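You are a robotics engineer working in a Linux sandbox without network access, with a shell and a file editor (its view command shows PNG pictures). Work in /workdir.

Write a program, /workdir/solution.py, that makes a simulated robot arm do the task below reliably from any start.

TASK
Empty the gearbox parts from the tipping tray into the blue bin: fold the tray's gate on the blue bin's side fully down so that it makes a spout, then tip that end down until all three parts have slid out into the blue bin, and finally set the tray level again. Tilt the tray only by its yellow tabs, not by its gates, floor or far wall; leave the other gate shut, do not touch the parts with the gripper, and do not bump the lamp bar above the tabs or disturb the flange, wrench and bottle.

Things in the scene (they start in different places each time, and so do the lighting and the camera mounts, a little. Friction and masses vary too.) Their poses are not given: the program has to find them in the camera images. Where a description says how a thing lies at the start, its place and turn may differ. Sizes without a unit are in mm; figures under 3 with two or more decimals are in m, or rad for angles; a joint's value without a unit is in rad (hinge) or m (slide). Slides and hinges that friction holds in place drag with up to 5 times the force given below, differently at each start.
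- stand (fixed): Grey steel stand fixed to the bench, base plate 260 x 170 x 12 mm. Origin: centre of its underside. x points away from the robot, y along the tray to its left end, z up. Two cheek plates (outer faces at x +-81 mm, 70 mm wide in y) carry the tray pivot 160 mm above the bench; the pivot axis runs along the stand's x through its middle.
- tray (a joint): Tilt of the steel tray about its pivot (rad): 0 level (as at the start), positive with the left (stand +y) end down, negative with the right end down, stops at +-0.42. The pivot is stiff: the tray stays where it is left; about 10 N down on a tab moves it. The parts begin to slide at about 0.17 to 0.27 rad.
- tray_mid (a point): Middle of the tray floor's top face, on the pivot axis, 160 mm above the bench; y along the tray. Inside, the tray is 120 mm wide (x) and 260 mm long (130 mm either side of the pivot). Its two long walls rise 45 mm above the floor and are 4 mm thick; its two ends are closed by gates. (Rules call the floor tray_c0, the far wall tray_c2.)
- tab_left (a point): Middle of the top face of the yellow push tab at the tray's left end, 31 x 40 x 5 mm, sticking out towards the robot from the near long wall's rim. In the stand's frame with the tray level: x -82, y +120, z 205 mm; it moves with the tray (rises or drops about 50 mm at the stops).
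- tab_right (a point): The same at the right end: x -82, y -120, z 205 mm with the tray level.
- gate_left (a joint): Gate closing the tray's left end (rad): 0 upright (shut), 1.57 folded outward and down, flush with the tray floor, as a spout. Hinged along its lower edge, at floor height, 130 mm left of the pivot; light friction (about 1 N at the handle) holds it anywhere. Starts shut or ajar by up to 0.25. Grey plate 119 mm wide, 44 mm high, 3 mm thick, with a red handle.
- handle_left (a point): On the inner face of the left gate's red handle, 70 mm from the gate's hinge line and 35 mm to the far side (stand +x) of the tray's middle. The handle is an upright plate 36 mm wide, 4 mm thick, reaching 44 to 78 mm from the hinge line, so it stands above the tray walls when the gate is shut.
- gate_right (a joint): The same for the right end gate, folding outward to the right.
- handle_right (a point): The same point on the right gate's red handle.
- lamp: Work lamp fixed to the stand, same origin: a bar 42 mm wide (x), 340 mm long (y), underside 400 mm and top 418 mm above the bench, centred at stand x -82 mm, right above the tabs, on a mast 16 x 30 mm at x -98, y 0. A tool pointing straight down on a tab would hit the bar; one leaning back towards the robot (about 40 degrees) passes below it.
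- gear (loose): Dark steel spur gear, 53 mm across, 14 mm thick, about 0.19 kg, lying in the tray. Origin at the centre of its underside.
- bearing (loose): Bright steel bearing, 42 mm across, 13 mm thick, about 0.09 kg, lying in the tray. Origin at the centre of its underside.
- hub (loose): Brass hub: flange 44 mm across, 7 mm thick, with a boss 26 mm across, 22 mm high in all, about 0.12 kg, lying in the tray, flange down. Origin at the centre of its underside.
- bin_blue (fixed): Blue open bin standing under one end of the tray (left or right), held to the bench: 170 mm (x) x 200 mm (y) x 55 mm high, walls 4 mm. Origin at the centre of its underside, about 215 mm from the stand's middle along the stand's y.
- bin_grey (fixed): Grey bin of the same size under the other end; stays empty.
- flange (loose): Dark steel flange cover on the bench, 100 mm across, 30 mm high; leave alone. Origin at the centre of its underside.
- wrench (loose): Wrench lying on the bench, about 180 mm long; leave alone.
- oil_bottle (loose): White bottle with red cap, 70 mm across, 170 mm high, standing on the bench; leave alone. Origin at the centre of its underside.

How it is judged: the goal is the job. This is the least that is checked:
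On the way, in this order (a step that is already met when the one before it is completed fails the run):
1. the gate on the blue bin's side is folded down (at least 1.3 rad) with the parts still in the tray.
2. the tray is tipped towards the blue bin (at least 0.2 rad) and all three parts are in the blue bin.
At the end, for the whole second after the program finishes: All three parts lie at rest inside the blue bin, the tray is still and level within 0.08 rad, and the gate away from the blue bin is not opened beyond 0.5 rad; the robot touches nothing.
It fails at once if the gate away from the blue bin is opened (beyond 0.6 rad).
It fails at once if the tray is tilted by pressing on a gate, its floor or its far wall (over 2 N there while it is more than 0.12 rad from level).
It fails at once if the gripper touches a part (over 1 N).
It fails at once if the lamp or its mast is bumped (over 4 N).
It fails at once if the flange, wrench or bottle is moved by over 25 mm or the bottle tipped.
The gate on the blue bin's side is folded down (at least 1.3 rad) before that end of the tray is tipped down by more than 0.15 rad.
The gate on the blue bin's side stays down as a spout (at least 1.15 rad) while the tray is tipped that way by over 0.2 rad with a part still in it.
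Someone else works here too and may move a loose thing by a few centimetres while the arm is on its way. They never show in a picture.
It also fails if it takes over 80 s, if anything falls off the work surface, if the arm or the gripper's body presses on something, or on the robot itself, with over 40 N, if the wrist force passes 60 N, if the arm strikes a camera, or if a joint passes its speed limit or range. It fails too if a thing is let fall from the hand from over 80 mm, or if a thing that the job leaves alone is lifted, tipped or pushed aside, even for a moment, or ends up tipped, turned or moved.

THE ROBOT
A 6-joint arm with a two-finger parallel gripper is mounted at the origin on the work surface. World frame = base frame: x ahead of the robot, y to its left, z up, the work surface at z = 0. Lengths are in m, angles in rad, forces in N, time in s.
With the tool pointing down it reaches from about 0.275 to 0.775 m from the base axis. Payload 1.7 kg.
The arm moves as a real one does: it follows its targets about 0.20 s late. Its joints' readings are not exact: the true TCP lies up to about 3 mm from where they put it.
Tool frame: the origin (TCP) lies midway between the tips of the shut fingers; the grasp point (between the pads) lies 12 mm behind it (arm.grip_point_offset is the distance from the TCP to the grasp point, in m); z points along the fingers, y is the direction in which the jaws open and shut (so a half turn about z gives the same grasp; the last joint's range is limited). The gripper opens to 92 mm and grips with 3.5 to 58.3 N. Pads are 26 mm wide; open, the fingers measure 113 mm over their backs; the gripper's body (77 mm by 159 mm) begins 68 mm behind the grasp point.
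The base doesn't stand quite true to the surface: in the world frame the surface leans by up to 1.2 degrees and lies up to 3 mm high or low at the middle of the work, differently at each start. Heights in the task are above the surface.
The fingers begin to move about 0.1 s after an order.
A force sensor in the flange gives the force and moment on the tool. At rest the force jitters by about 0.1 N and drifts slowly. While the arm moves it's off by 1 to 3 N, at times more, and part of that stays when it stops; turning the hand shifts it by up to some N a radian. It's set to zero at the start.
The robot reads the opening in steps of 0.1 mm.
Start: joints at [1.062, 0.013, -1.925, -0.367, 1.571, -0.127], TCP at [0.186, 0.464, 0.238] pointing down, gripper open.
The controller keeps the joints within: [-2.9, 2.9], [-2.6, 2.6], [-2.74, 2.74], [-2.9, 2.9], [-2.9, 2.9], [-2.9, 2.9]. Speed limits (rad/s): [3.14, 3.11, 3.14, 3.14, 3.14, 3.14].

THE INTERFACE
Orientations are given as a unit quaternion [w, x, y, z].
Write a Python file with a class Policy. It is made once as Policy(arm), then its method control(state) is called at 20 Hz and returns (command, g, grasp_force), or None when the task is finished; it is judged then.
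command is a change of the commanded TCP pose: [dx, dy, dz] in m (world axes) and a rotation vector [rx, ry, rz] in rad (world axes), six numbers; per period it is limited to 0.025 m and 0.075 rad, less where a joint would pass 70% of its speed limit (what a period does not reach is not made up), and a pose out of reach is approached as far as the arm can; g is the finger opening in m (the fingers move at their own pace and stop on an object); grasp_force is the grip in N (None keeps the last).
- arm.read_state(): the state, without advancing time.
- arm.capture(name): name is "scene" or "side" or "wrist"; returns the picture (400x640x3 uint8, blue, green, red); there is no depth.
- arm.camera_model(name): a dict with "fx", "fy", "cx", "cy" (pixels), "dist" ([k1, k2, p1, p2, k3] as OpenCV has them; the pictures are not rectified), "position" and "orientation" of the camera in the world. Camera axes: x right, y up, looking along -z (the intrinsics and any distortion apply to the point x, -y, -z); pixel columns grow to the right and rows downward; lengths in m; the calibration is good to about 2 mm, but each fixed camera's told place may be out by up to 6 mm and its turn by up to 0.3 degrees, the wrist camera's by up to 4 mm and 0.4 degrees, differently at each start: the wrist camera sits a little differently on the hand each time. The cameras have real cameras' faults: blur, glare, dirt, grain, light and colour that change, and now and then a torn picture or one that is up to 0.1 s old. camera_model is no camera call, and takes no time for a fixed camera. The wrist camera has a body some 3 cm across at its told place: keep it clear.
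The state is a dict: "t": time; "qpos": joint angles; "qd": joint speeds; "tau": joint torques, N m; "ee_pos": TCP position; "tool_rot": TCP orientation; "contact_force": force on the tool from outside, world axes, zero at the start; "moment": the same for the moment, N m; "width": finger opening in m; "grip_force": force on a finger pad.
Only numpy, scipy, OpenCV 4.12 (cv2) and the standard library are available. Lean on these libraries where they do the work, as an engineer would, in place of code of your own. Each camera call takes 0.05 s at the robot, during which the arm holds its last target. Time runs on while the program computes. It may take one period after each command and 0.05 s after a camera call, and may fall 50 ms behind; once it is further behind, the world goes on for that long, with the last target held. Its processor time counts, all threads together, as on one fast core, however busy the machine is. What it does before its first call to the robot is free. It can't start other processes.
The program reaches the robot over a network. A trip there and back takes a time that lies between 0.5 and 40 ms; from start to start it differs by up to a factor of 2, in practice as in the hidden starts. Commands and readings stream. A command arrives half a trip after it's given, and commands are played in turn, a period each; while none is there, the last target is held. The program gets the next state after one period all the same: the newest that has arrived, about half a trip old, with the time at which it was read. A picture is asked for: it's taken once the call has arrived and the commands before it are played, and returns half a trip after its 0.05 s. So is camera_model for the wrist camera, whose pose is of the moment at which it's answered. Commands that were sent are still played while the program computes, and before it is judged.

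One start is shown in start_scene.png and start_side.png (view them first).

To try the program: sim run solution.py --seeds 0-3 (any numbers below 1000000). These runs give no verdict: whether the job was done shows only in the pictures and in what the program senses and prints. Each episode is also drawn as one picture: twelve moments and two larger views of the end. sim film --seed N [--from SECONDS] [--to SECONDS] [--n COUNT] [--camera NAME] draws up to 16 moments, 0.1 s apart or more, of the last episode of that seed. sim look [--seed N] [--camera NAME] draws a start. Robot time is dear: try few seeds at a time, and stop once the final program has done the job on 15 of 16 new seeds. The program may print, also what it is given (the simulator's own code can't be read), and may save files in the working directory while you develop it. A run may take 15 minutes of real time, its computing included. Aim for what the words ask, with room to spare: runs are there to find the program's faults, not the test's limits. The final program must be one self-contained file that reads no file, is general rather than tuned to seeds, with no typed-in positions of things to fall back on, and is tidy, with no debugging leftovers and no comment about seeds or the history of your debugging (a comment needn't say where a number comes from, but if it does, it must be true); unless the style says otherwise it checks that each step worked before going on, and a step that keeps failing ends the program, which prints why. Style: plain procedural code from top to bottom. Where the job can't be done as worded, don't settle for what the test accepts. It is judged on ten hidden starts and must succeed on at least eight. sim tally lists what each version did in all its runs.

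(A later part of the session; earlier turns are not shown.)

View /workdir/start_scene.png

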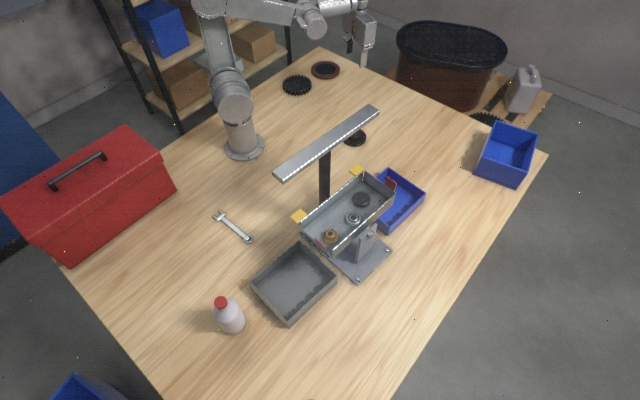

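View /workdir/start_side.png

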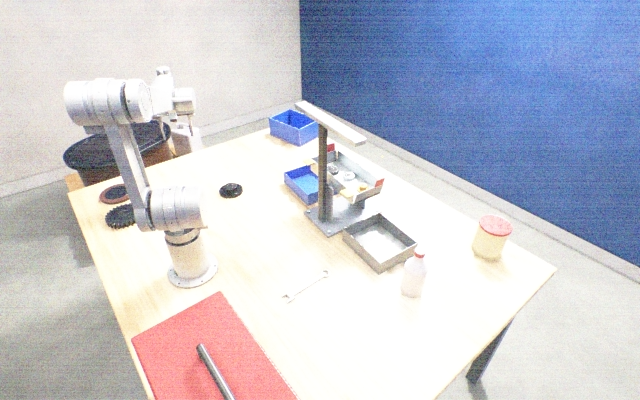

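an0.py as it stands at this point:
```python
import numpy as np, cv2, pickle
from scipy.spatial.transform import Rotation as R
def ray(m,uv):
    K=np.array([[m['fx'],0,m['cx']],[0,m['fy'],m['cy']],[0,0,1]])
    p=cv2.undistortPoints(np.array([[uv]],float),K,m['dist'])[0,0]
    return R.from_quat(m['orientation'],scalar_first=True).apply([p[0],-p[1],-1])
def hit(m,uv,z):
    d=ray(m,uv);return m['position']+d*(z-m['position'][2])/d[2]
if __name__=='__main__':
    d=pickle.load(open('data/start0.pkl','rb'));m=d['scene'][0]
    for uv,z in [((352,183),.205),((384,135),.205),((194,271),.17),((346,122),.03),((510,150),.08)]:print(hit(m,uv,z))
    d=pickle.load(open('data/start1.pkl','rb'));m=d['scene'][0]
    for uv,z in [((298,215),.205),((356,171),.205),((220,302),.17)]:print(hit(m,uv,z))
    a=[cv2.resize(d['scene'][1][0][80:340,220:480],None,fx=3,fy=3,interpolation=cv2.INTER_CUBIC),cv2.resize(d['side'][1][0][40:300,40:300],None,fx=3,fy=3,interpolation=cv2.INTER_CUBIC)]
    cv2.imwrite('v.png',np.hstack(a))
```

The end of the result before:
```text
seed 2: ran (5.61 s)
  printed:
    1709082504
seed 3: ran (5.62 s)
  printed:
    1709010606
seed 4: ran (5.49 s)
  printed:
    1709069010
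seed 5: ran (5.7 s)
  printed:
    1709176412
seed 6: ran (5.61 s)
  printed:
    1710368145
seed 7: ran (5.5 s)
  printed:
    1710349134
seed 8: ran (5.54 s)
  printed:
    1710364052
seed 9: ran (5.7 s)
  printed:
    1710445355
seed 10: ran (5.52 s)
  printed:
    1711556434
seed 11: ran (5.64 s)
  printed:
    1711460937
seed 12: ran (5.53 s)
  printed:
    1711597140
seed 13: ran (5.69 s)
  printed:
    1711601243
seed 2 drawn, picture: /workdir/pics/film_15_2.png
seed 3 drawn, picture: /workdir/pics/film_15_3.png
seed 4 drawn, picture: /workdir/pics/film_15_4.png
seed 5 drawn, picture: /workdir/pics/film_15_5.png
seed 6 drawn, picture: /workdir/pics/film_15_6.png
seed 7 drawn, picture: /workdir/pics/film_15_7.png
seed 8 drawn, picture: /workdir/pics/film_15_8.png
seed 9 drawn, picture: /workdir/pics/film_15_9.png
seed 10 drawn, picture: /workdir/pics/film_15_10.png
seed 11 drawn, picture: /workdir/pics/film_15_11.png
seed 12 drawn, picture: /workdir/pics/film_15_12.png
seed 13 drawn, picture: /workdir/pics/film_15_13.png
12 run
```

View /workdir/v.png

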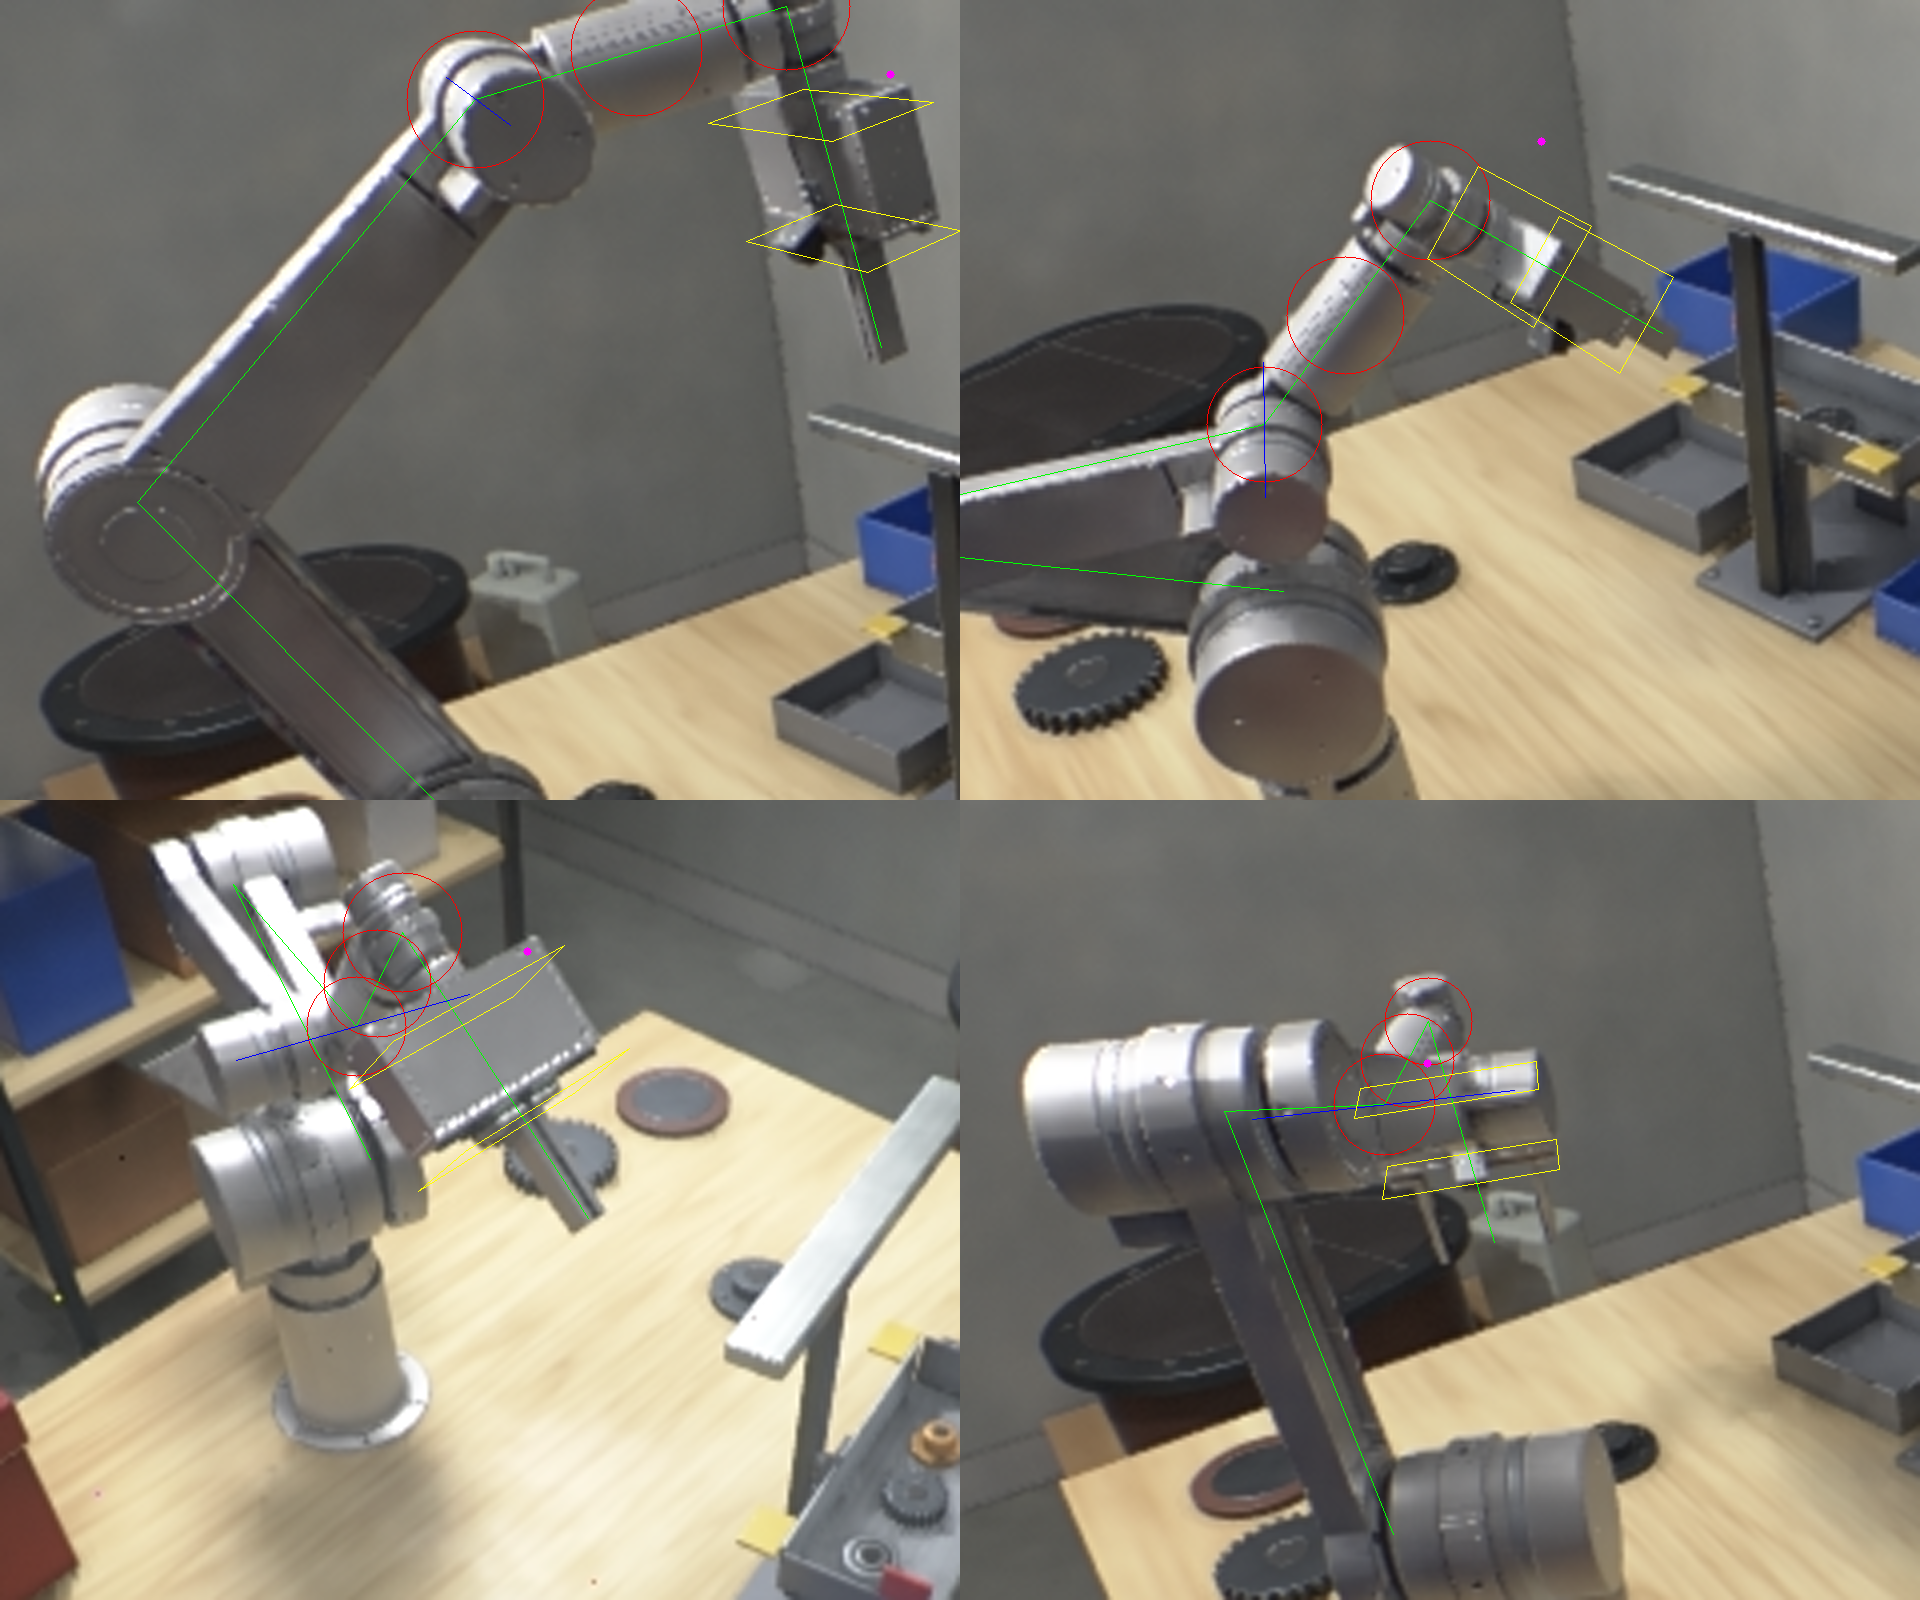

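```bash
cd /workdir/data; i=2; for k in 1709082504 1709010606 1709069010 1709176412 1710368145 1710349134 1710364052 1710445355 1711556434 1711460937 1711597140 1711601243; do mv v$k.pkl s$i.pkl; i=$((i+1)); done; cp k2.pkl s1.pkl; cd ..
python3 - <<'E'
import pickle,cv2,numpy as np
rows=[]
for i in range(2,14):
    d,_=pickle.load(open(f'data/s{i}.pkl','rb'))
    rows.append(np.hstack([d['start','scene'][1][0][:,100:580],d['start','side'][1][0][:,100:580],d['view','wrist'][1][0]]))
for k in range(3):cv2.imwrite(f'v{k}.png',np.vstack(rows[4*k:4*k+4]))
E
```

View /workdir/v0.png

View /workdir/v1.png

View /workdir/v2.png

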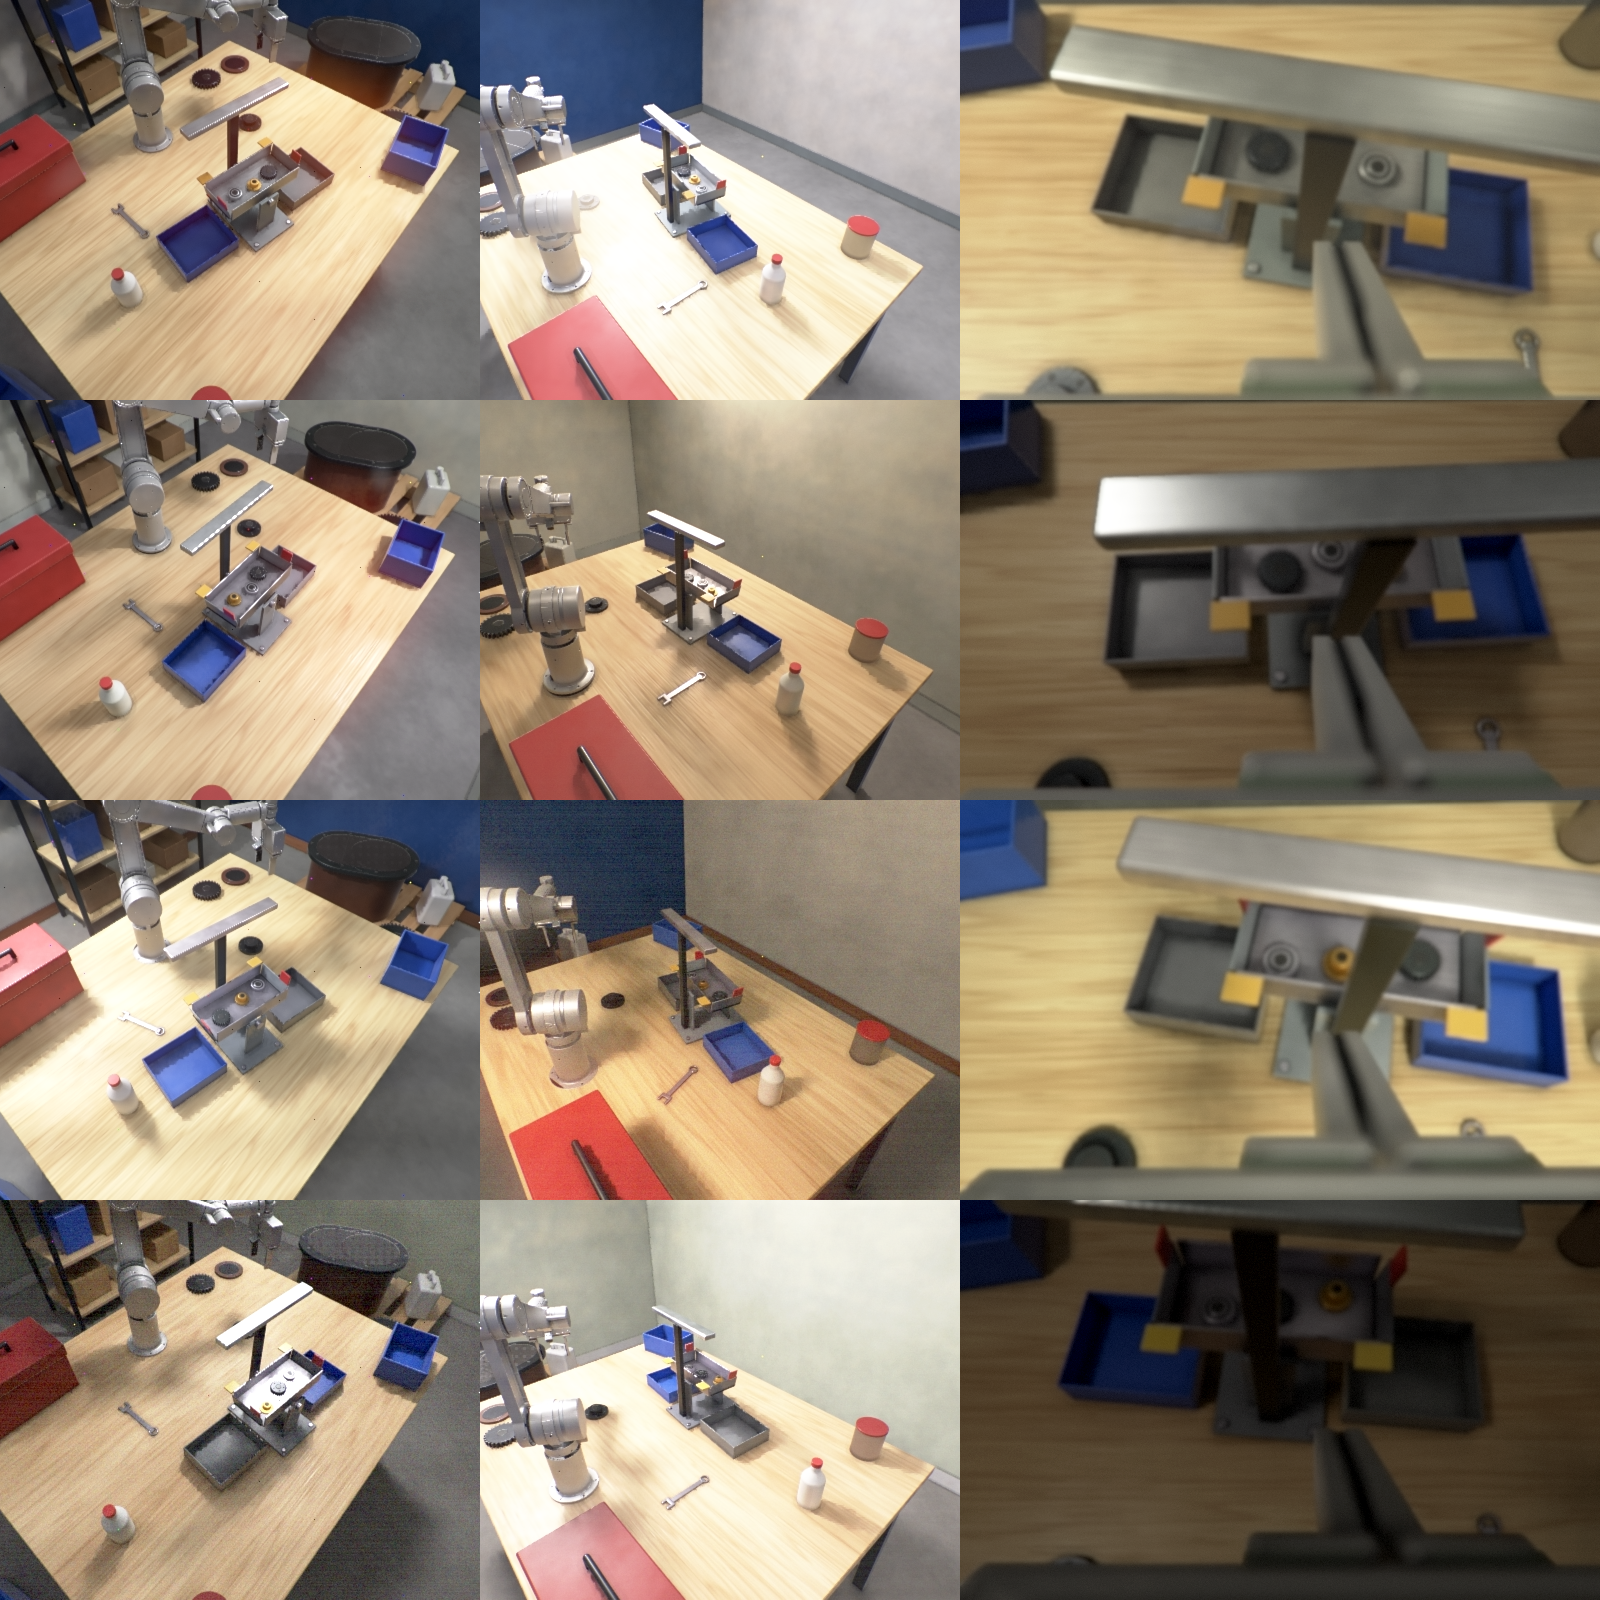

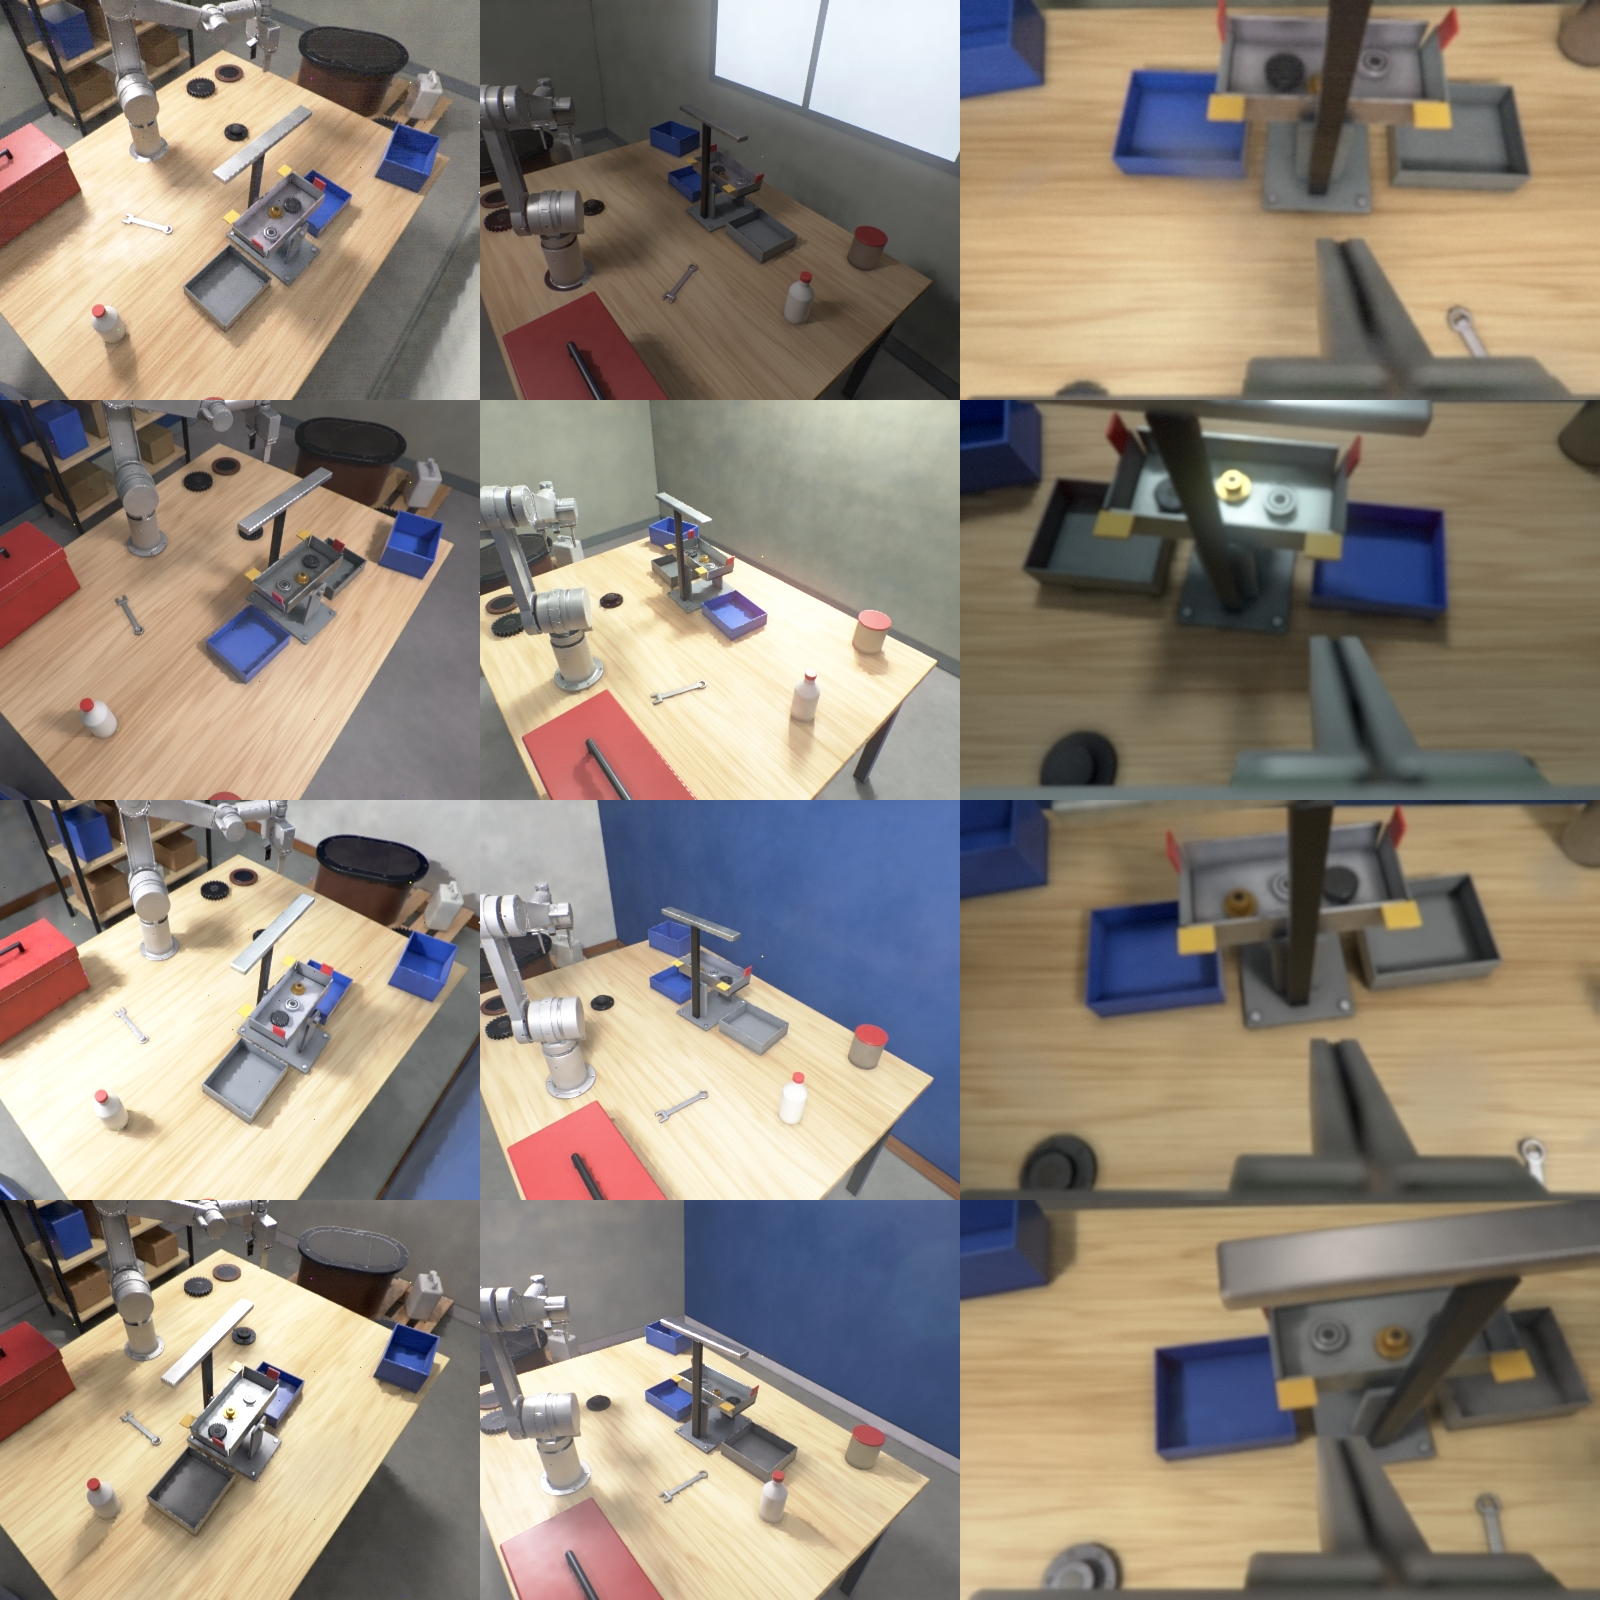

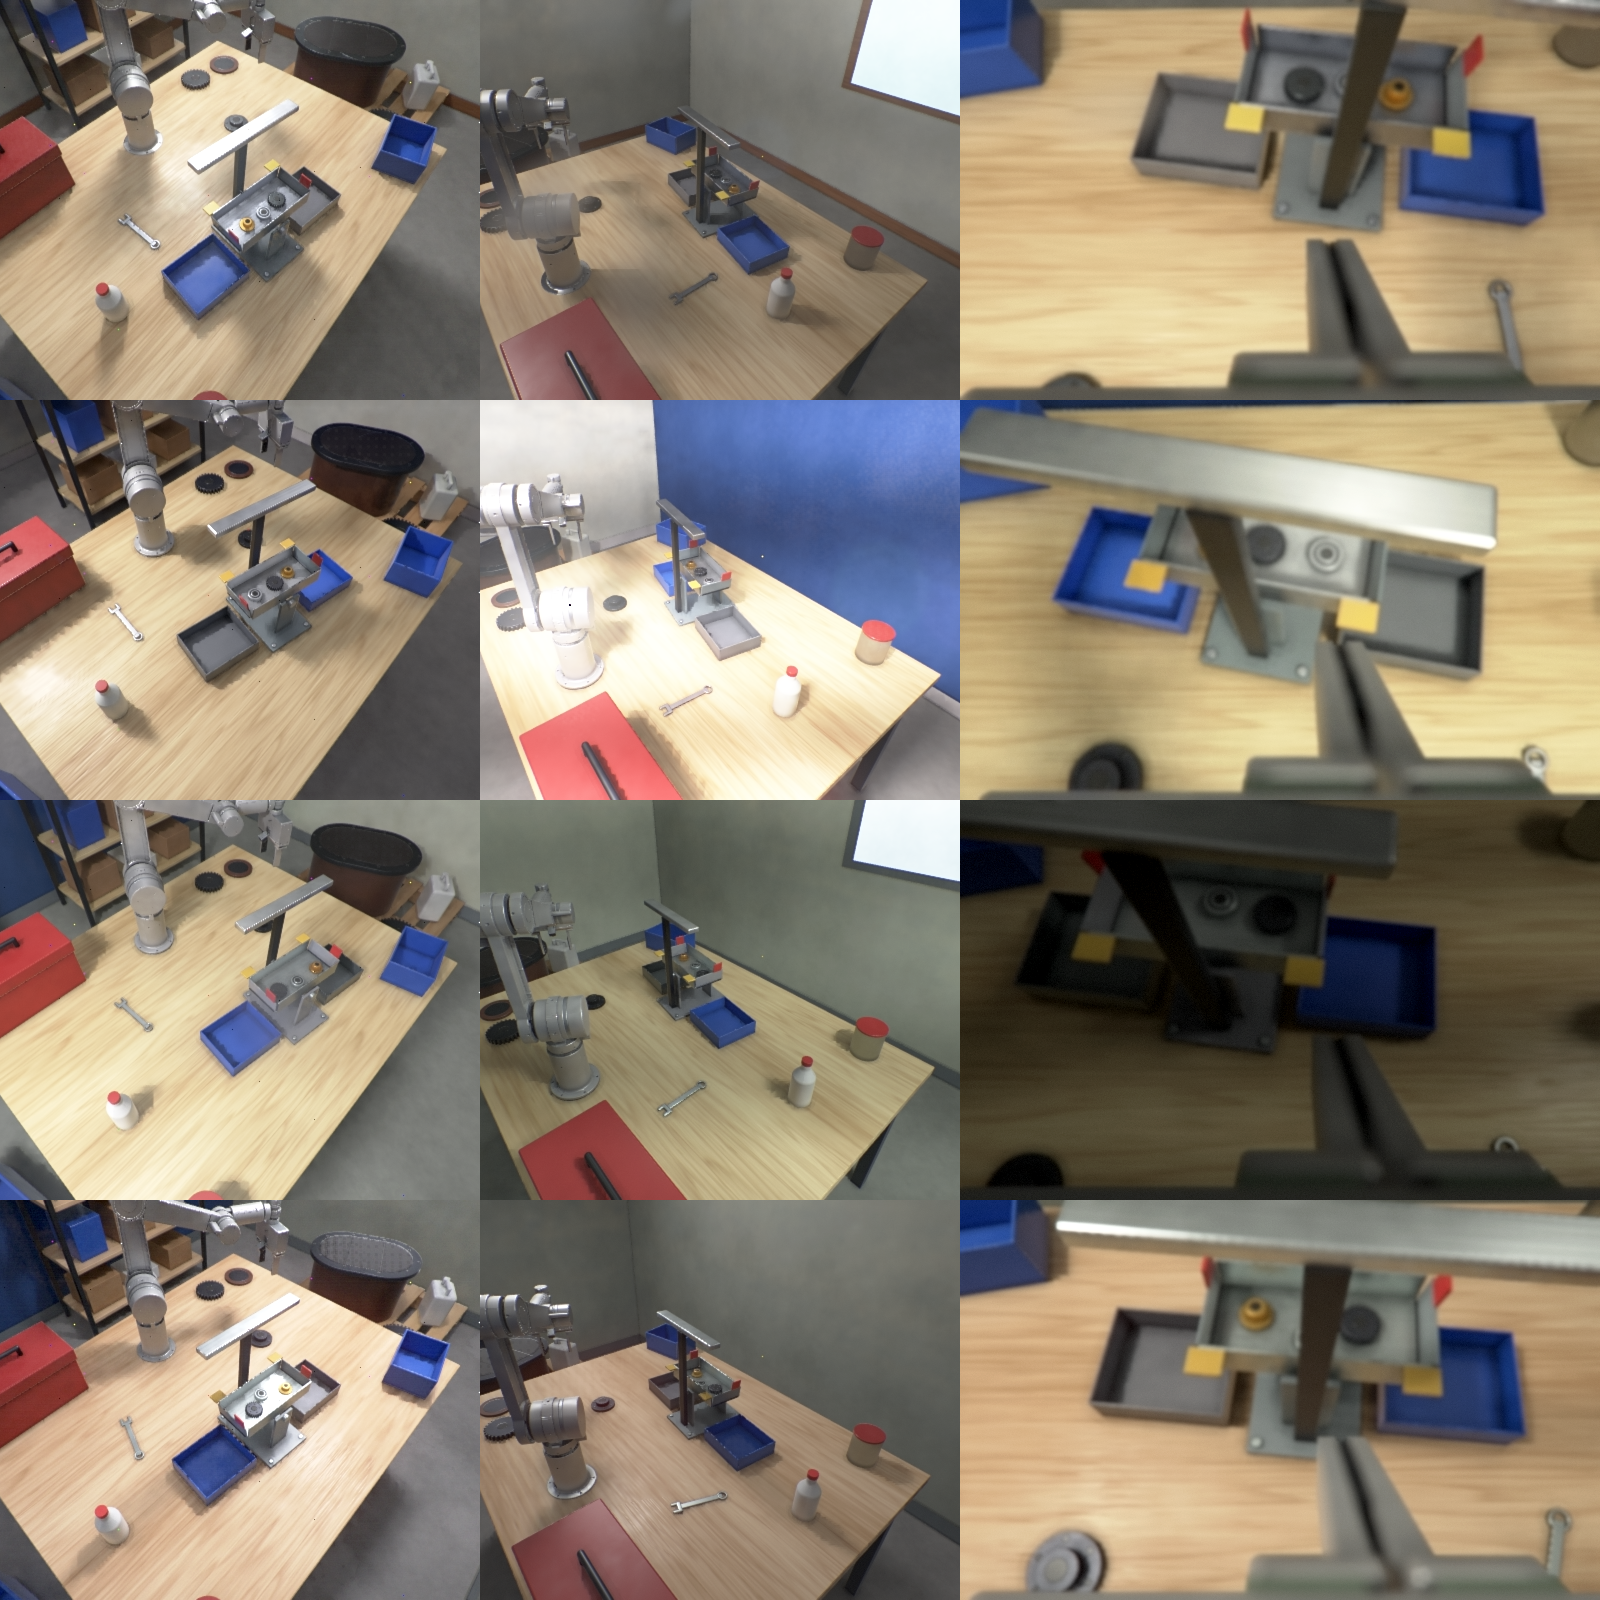

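```bash
cd /workdir; cat > per.py <<'E'
import numpy as np, cv2, pickle, time
from scipy.spatial.transform import Rotation as R
from scipy.optimize import least_squares
def project(cam,pts):
    pts=np.asarray(pts,float)
    c=(pts-cam['position'])@R.from_quat(cam['orientation'],scalar_first=True).as_matrix()
    x,y=c[...,0]/-c[...,2],c[...,1]/c[...,2]
    k1,k2,p1,p2,k3=cam['dist'];r2=np.minimum(x*x+y*y,1.5);g=1+r2*(k1+r2*(k2+r2*k3))
    return np.stack([cam['fx']*(x*g+2*p1*x*y+p2*(r2+2*x*x))+cam['cx'],cam['fy']*(y*g+p1*(r2+2*y*y)+2*p2*x*y)+cam['cy']],-1).astype('f4')
def colours(img):
    b,g,r=cv2.split(cv2.GaussianBlur(img.astype('f4'),(0,0),.7))
    t=np.maximum(np.maximum(r,g),b)+.15*img.mean()+3
    return dict(yellow=(np.minimum(r,1.25*g)-b)/t-np.maximum(r-1.45*g,0)/t,red=(r-g-np.abs(g-b))/t,blue=(b-np.maximum(r,g))/t)
def load(i,t,n):
    d,_=pickle.load(open(f'data/s{i}.pkl','rb'));m,ims,_=d[t,n]
    return m,np.median(ims,0).astype('u1')
if __name__=='__main__':
    rows=[]
    for i in range(2,14):
        row=[]
        for t,n,sl in(('start','scene',np.s_[110:290,260:470]),('start','side',np.s_[110:290,230:440]),('view','wrist',np.s_[0:360:2,120:600:2])):
            m,im=load(i,t,n);c=colours(im)
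            row+=[np.dstack([c['yellow'][sl]*330]*3),np.dstack([c['blue'][sl]*500,0*c['red'][sl],c['red'][sl]*500])]
        rows.append(np.hstack(row))
    cv2.imwrite('v.png',np.clip(np.vstack(rows),0,255))
E
python3 per.py
```

View /workdir/v.png

```text
[ WARN:0@1.210] global loadsave.cpp:1063 imwrite_ Unsupported depth image for selected encoder is fallbacked to CV_8U.
```

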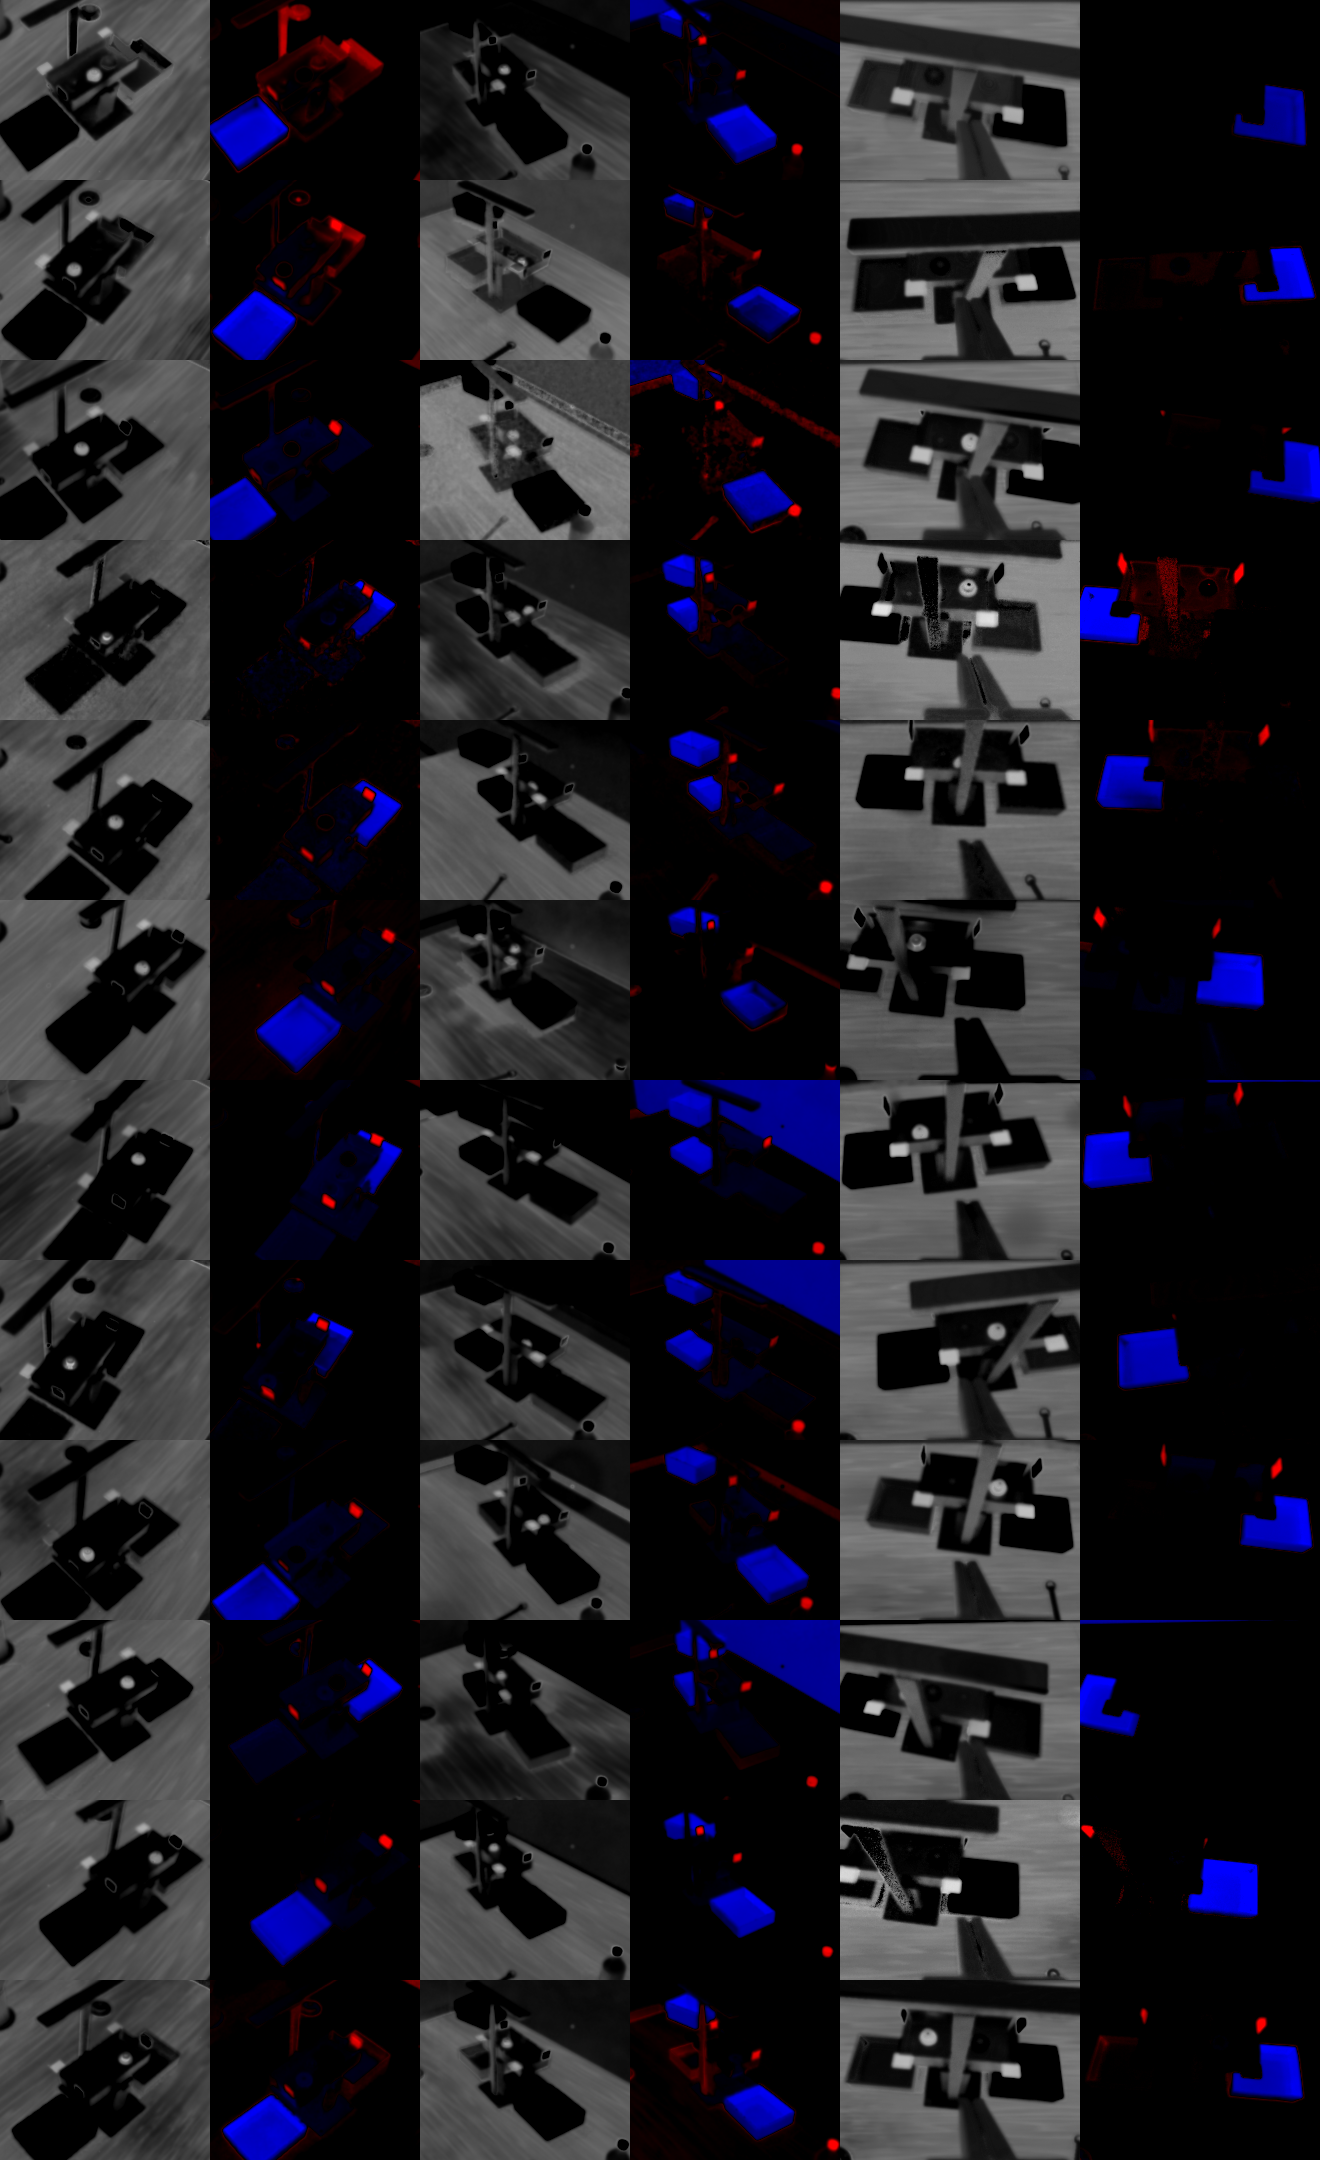

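```bash
cd /workdir; cat > per2.py <<'E'
from per import *
def sample(m,cam,pts):
    uv=project(cam,pts); return cv2.remap(m,uv[...,0],uv[...,1],cv2.INTER_LINEAR)
def tophat(m,k): return cv2.morphologyEx(m,cv2.MORPH_TOPHAT,np.ones((k,k),'u1'))
def coarse(views):
    step=.005;xs=np.arange(.15,1.,step);ys=np.arange(-.65,.65,step)
    X,Y=np.meshgrid(xs,ys)
    def plane(name,z,size):
        P=np.dstack([X,Y,0*X+z]);out=0
        for cam,c in views:
            m=c[name]
            if name=='yellow': m=np.clip(m-cv2.medianBlur(np.clip(m*255,0,255).astype('u1'),31)/np.float32(255),0,.2)/.2
            if name=='red': m=np.clip(tophat(np.maximum(m,0),15),0,.25)/.25
            if name=='blue': m=np.clip(m,0,.25)/.25
            out=out+cv2.blur(sample(m,cam,P),(size,size))
        return out
    ye,re,bl=plane('yellow',.205,5),plane('red',.222,3),plane('blue',.04,25)
    res=[]
    for yaw in np.arange(-.7,.701,.035):
        c,s=np.cos(yaw),np.sin(yaw)
        def at(m,x,y): return cv2.warpAffine(m,np.float32([[1,0,-(c*x-s*y)/step],[0,1,-(s*x+c*y)/step]]),m.shape[::-1])
        b=[at(bl,0,k*.23) for k in(1,-1)]
        sc=sum(at(ye,-.082,k*.12)+at(re,.035,k*.138) for k in(1,-1))+np.abs(b[0]-b[1])
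        i=np.unravel_index(sc.argmax(),sc.shape)
        res.append((sc[i],X[i],Y[i],yaw,b[0][i]-b[1][i]))
    res=np.array(sorted(res,reverse=True));far=res[(np.hypot(*(res[:,1:3]-res[0,1:3]).T)>.04)|(abs(res[:,3]-res[0,3])>.3)]
    return res[0],far[0,0]
if __name__=='__main__':
  from an0 import hit
  for i in range(1,14):
    V=[load(i,'start',n) for n in('scene','side')];t=time.time()
    r,f=coarse([(m,colours(im)) for m,im in V]);dt=time.time()-t
    m,im=V[0];c=colours(im)['red'];c[:240]=0;c[370:]=0;c[:,:150]=0;c[:,280:]=0
    v,u=np.unravel_index(cv2.blur(c,(7,7)).argmax(),c.shape);b=hit(m,(u,v),.165)
    print(i,r.round(3),round(f,2),round(dt,2),'az',np.arctan2(r[2],r[1]).round(2),'bottle',b[:2].round(2),R.from_euler('z',-r[3]).apply(b-[r[1],r[2],0])[:2].round(2))
E
python3 per2.py
```

```text
1 [ 8.476  0.585  0.115  0.21  -1.764] 4.89 0.07 az 0.19 bottle [ 0.39 -0.5 ] [-0.32 -0.56]
2 [ 9.207  0.52  -0.02  -0.175 -1.936] 5.01 0.07 az -0.04 bottle [ 0.45 -0.48] [ 0.01 -0.47]
3 [ 7.695  0.52  -0.045  0.035 -1.832] 5.11 0.07 az -0.09 bottle [ 0.45 -0.53] [-0.09 -0.48]
4 [ 8.974  0.515 -0.07  -0.21  -1.815] 4.84 0.07 az -0.14 bottle [ 0.44 -0.47] [ 0.01 -0.41]
5 [ 6.968  0.59   0.025 -0.105  0.952] 4.85 0.07 az 0.04 bottle [ 0.51 -0.55] [-0.02 -0.58]
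6 [ 8.453  0.645 -0.04  -0.07   0.944] 5.18 0.07 az -0.06 bottle [ 0.48 -0.56] [-0.13 -0.53]
7 [ 9.432  0.605  0.085 -0.14  -1.839] 4.85 0.07 az 0.14 bottle [ 0.43 -0.58] [-0.08 -0.68]
8 [7.606 0.63  0.01  0.14  0.938] 4.2 0.07 az 0.02 bottle [ 0.47 -0.54] [-0.23 -0.53]
9 [ 6.928  0.545 -0.095  0.14   1.118] 3.98 0.07 az -0.17 bottle [ 0.42 -0.51] [-0.18 -0.39]
10 [ 8.264  0.62  -0.06  -0.175 -1.826] 4.16 0.07 az -0.1 bottle [ 0.46 -0.51] [-0.08 -0.48]
11 [ 8.375  0.54   0.035 -0.21   0.615] 4.44 0.07 az 0.06 bottle [ 0.43 -0.52] [ 0.01 -0.57]
12 [ 9.085  0.58   0.11  -0.105 -1.938] 4.94 0.06 az 0.19 bottle [ 0.49 -0.53] [-0.02 -0.64]
13 [ 9.456  0.56  -0.015 -0.105 -1.943] 4.97 0.07 az -0.03 bottle [ 0.49 -0.57] [-0.01 -0.55]
```

```bash
cd /workdir; cat > clr.py <<'E'
import numpy as np, itertools
from scipy.spatial.transform import Rotation as R
def ik(P,M):
    z=M[...,2];w=P-.224*z;r=np.hypot(w[...,0],w[...,1])
    q1=np.arctan2(w[...,1],w[...,0])-np.arcsin(np.clip(.0632/r,-1,1))
    e=np.stack([np.cos(q1),np.sin(q1),0*q1],-1);n=np.stack([-np.sin(q1),np.cos(q1),0*q1],-1)
    ze=(z*e).sum(-1);zn=(z*n).sum(-1);p=np.arctan2(-ze,-z[...,2])
    a=e*np.cos(p)[...,None]-np.array([0,0,1.])*np.sin(p)[...,None]
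    q5=np.pi/2+np.arcsin(zn);q6=np.arctan2(-(a*M[...,1]).sum(-1),(a*M[...,0]).sum(-1))
    j=w-.1993*a;jr=(j*e).sum(-1);jz=j[...,2]-.2596;D=np.hypot(jr,jz)
    c=np.clip((D*D-.3156**2-.3135**2)/(2*.3156*.3135),-1,1);q3=-np.arccos(c)
    q2=np.arctan2(jr,jz)-np.arctan2(.3135*np.sin(-q3),.3156+.3135*np.cos(q3))
    el=.0632*n+e*(.3156*np.sin(q2))[...,None]+np.array([0,0,1.])*(.2596+.3156*np.cos(q2))[...,None]
    return np.stack([q1,q2,q3,p+np.pi/2-q2+q3,q5,q6],-1),w,j,el,n,D,jr
g=np.linspace
BODY=np.array([[x,y,z] for x in(-.0385,0,.0385) for y in g(-.08,.08,7) for z in g(-.08,-.18,5) if abs(x)>0 or abs(y)>.07 or z>-.081])
TOOL=np.vstack([BODY,[[.0745,-.021,-.162]],[[0,0,z] for z in(-.2,-.224,-.255)],[[0,0,z] for z in(-.04,-.06)]]);TR=np.r_[[.003]*len(BODY),.026,.036,.036,.032,.017,.017]
def boxd(p,lo,hi): return np.linalg.norm(np.maximum(np.maximum(np.array(lo)-p,p-np.array(hi)),0),axis=-1)
def clear(P,M,st,th=0,detail=False):
    """P,M in stand frame"""
    S=R.from_euler('z',st[2]).as_matrix();o=np.array([st[0],st[1],0])
    Pw=P@S.T+o;Mw=S@M
    q,w,j,el,n,D,jr=ik(Pw,Mw)
    pts=[Pw[...,None,:]+TOOL@np.swapaxes(Mw,-1,-2)];rad=[TR]
    def seg(a,b,k,r): pts.append(a[...,None,:]+(b-a)[...,None,:]*g(0,1,k)[:,None]);rad.append([r]*k)
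    seg(w,j,7,.037);seg(j+.01*n,j-.1*n,4,.042);seg(j-.04*n,el-.02*n,8,.047)
    p=(np.concatenate(pts,-2)-o)@S;r=np.concatenate(rad)
    out={}
    out['lamp']=(boxd(p,[-.103,-.17,.4],[-.061,.17,.418])-r).min(-1)
    out['mast']=(boxd(p,[-.106,-.015,0],[-.09,.015,.4])-r).min(-1)
    pt=p-[0,0,.16];c,s=np.cos(th),np.sin(th);c=np.asarray(c)[...,None];s=np.asarray(s)[...,None]
    pt=np.stack([pt[...,0],c*pt[...,1]-s*pt[...,2],s*pt[...,1]+c*pt[...,2]],-1)
    k=r!=.017
    out['tray']=(boxd(pt,[-.098,-.14,-.005],[.064,.14,.045])-r)[...,k].min(-1)+.01
    pw=p@S.T+o
    out['bottle']=(boxd(pw,[.33,-.65,0],[.57,-.40,.17])-r).min(-1)+.01
    out['low']=(p[...,2]-r).min(-1)-.04
    out['fold']=np.minimum(D-.1255+.01,jr-.09);out['reach']=.629-D
    out['q']=np.minimum((2.9-np.abs(q[...,[3,4,5]])).min(-1),q[...,4]-.25)*.1
    return out if detail else np.min(list(out.values()),0)
def ori(side,lean,swing,roll):
    # leans back about a horizontal axis; swing 0 = towards robot, +90 = outwards
    d=np.stack([-np.cos(swing),side*np.sin(swing),0*swing],-1)
    ax=np.cross([0,0,1.],d)
    return (R.from_rotvec(ax*np.asarray(lean)[...,None])*R.from_euler('z',side*roll)*R.from_euler('x',np.pi)).as_matrix()
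STANDS=[(x,y,w) for x in(.505,.66) for y in(-.12,0,.12) for w in(-.23,.23)]
def tabpt(side,th,up=0):
    y,z=side*.122,.045+up;return np.array([-.078,y*np.cos(th)+z*np.sin(th),.16+.01-y*np.sin(th)+z*np.cos(th)])
if __name__=='__main__':
  G=np.array(list(itertools.product(range(20,81,5),range(-60,121,15),range(-90,91,30))));Gr=np.radians(G)
  for side in(1,-1):
    M=ori(side,*Gr.T)
    tasks={'gate0':[(np.array([.035,side*y,z]),0) for y,z in((.105,.255),(.105,.225),(.14,.225))],
     'gate1':[(np.array([.035,side*y,z]),0) for y,z in((.18,.21),(.2,.165))],
     'tip':[(tabpt(side,side*t,u),side*t) for t,u in((0,.02),(.2,0),(.43,0))],
     'level':[(tabpt(side,side*t,u),side*t) for t,u in((-.42,.02),(-.2,0),(0,0))]}
    tasks['gate']=tasks['gate0']+tasks['gate1']
    for name,path in tasks.items():
        C=np.array([np.min([clear(np.tile(p,(len(M),1)),M,st,th) for p,th in path],0) for st in STANDS])
        w=C.min(0);b=np.argsort(-w)[:5]
        print(side,name,'adaptive',(C.max(1).min()*1e3).round(),'fixed',[(*map(int,G[i]),int(w[i]*1e3)) for i in b])
E
time python3 clr.py
```

```text
1 gate0 adaptive 18.0 fixed [(60, 45, 90, 18), (65, 45, -30, 15), (70, 45, 30, 10), (70, 45, -30, 10), (70, 45, 0, 10)]
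1 gate1 adaptive 37.0 fixed [(55, 30, 30, 31), (55, 30, 60, 31), (55, 30, 90, 31), (55, 30, -30, 31), (50, 30, 90, 29)]
1 tip adaptive 44.0 fixed [(60, 60, 0, 20), (60, 60, 30, 20), (60, 60, 60, 20), (60, 60, 90, 20), (60, 60, -60, 20)]
1 level adaptive 24.0 fixed [(65, 60, -30, 18), (60, 60, -30, 14), (70, 60, -60, 7), (70, 60, 0, 7), (70, 60, 90, 7)]
1 gate adaptive 18.0 fixed [(60, 45, 90, 18), (55, 45, 90, 7), (55, 45, -60, 7), (65, 45, 90, 7), (65, 45, -30, 7)]
-1 gate0 adaptive 16.0 fixed [(70, 45, 30, 10), (70, 45, 0, 10), (65, 45, 90, 9), (70, 45, 90, 7), (70, 30, -60, 7)]
-1 gate1 adaptive 25.0 fixed [(55, 30, -60, 25), (55, 45, -60, 23), (60, 30, -60, 22), (50, 30, -30, 19), (45, 15, -90, 19)]
-1 tip adaptive 38.0 fixed [(40, 75, 90, 21), (45, 75, 90, 18), (50, -30, -60, 11), (35, 75, 90, 11), (50, -30, -90, 6)]
-1 level adaptive 31.0 fixed [(50, -15, -30, 2), (60, -30, -30, 1), (50, 60, -60, 0), (50, 75, 90, 0), (50, 75, -90, 0)]
-1 gate adaptive 7.0 fixed [(65, 45, 60, 7), (65, 45, 90, 7), (65, 45, 30, 4), (65, 30, -60, 1), (65, 45, 0, 0)]

real	0m14.981s
user	0m10.839s
sys	0m4.623s
```

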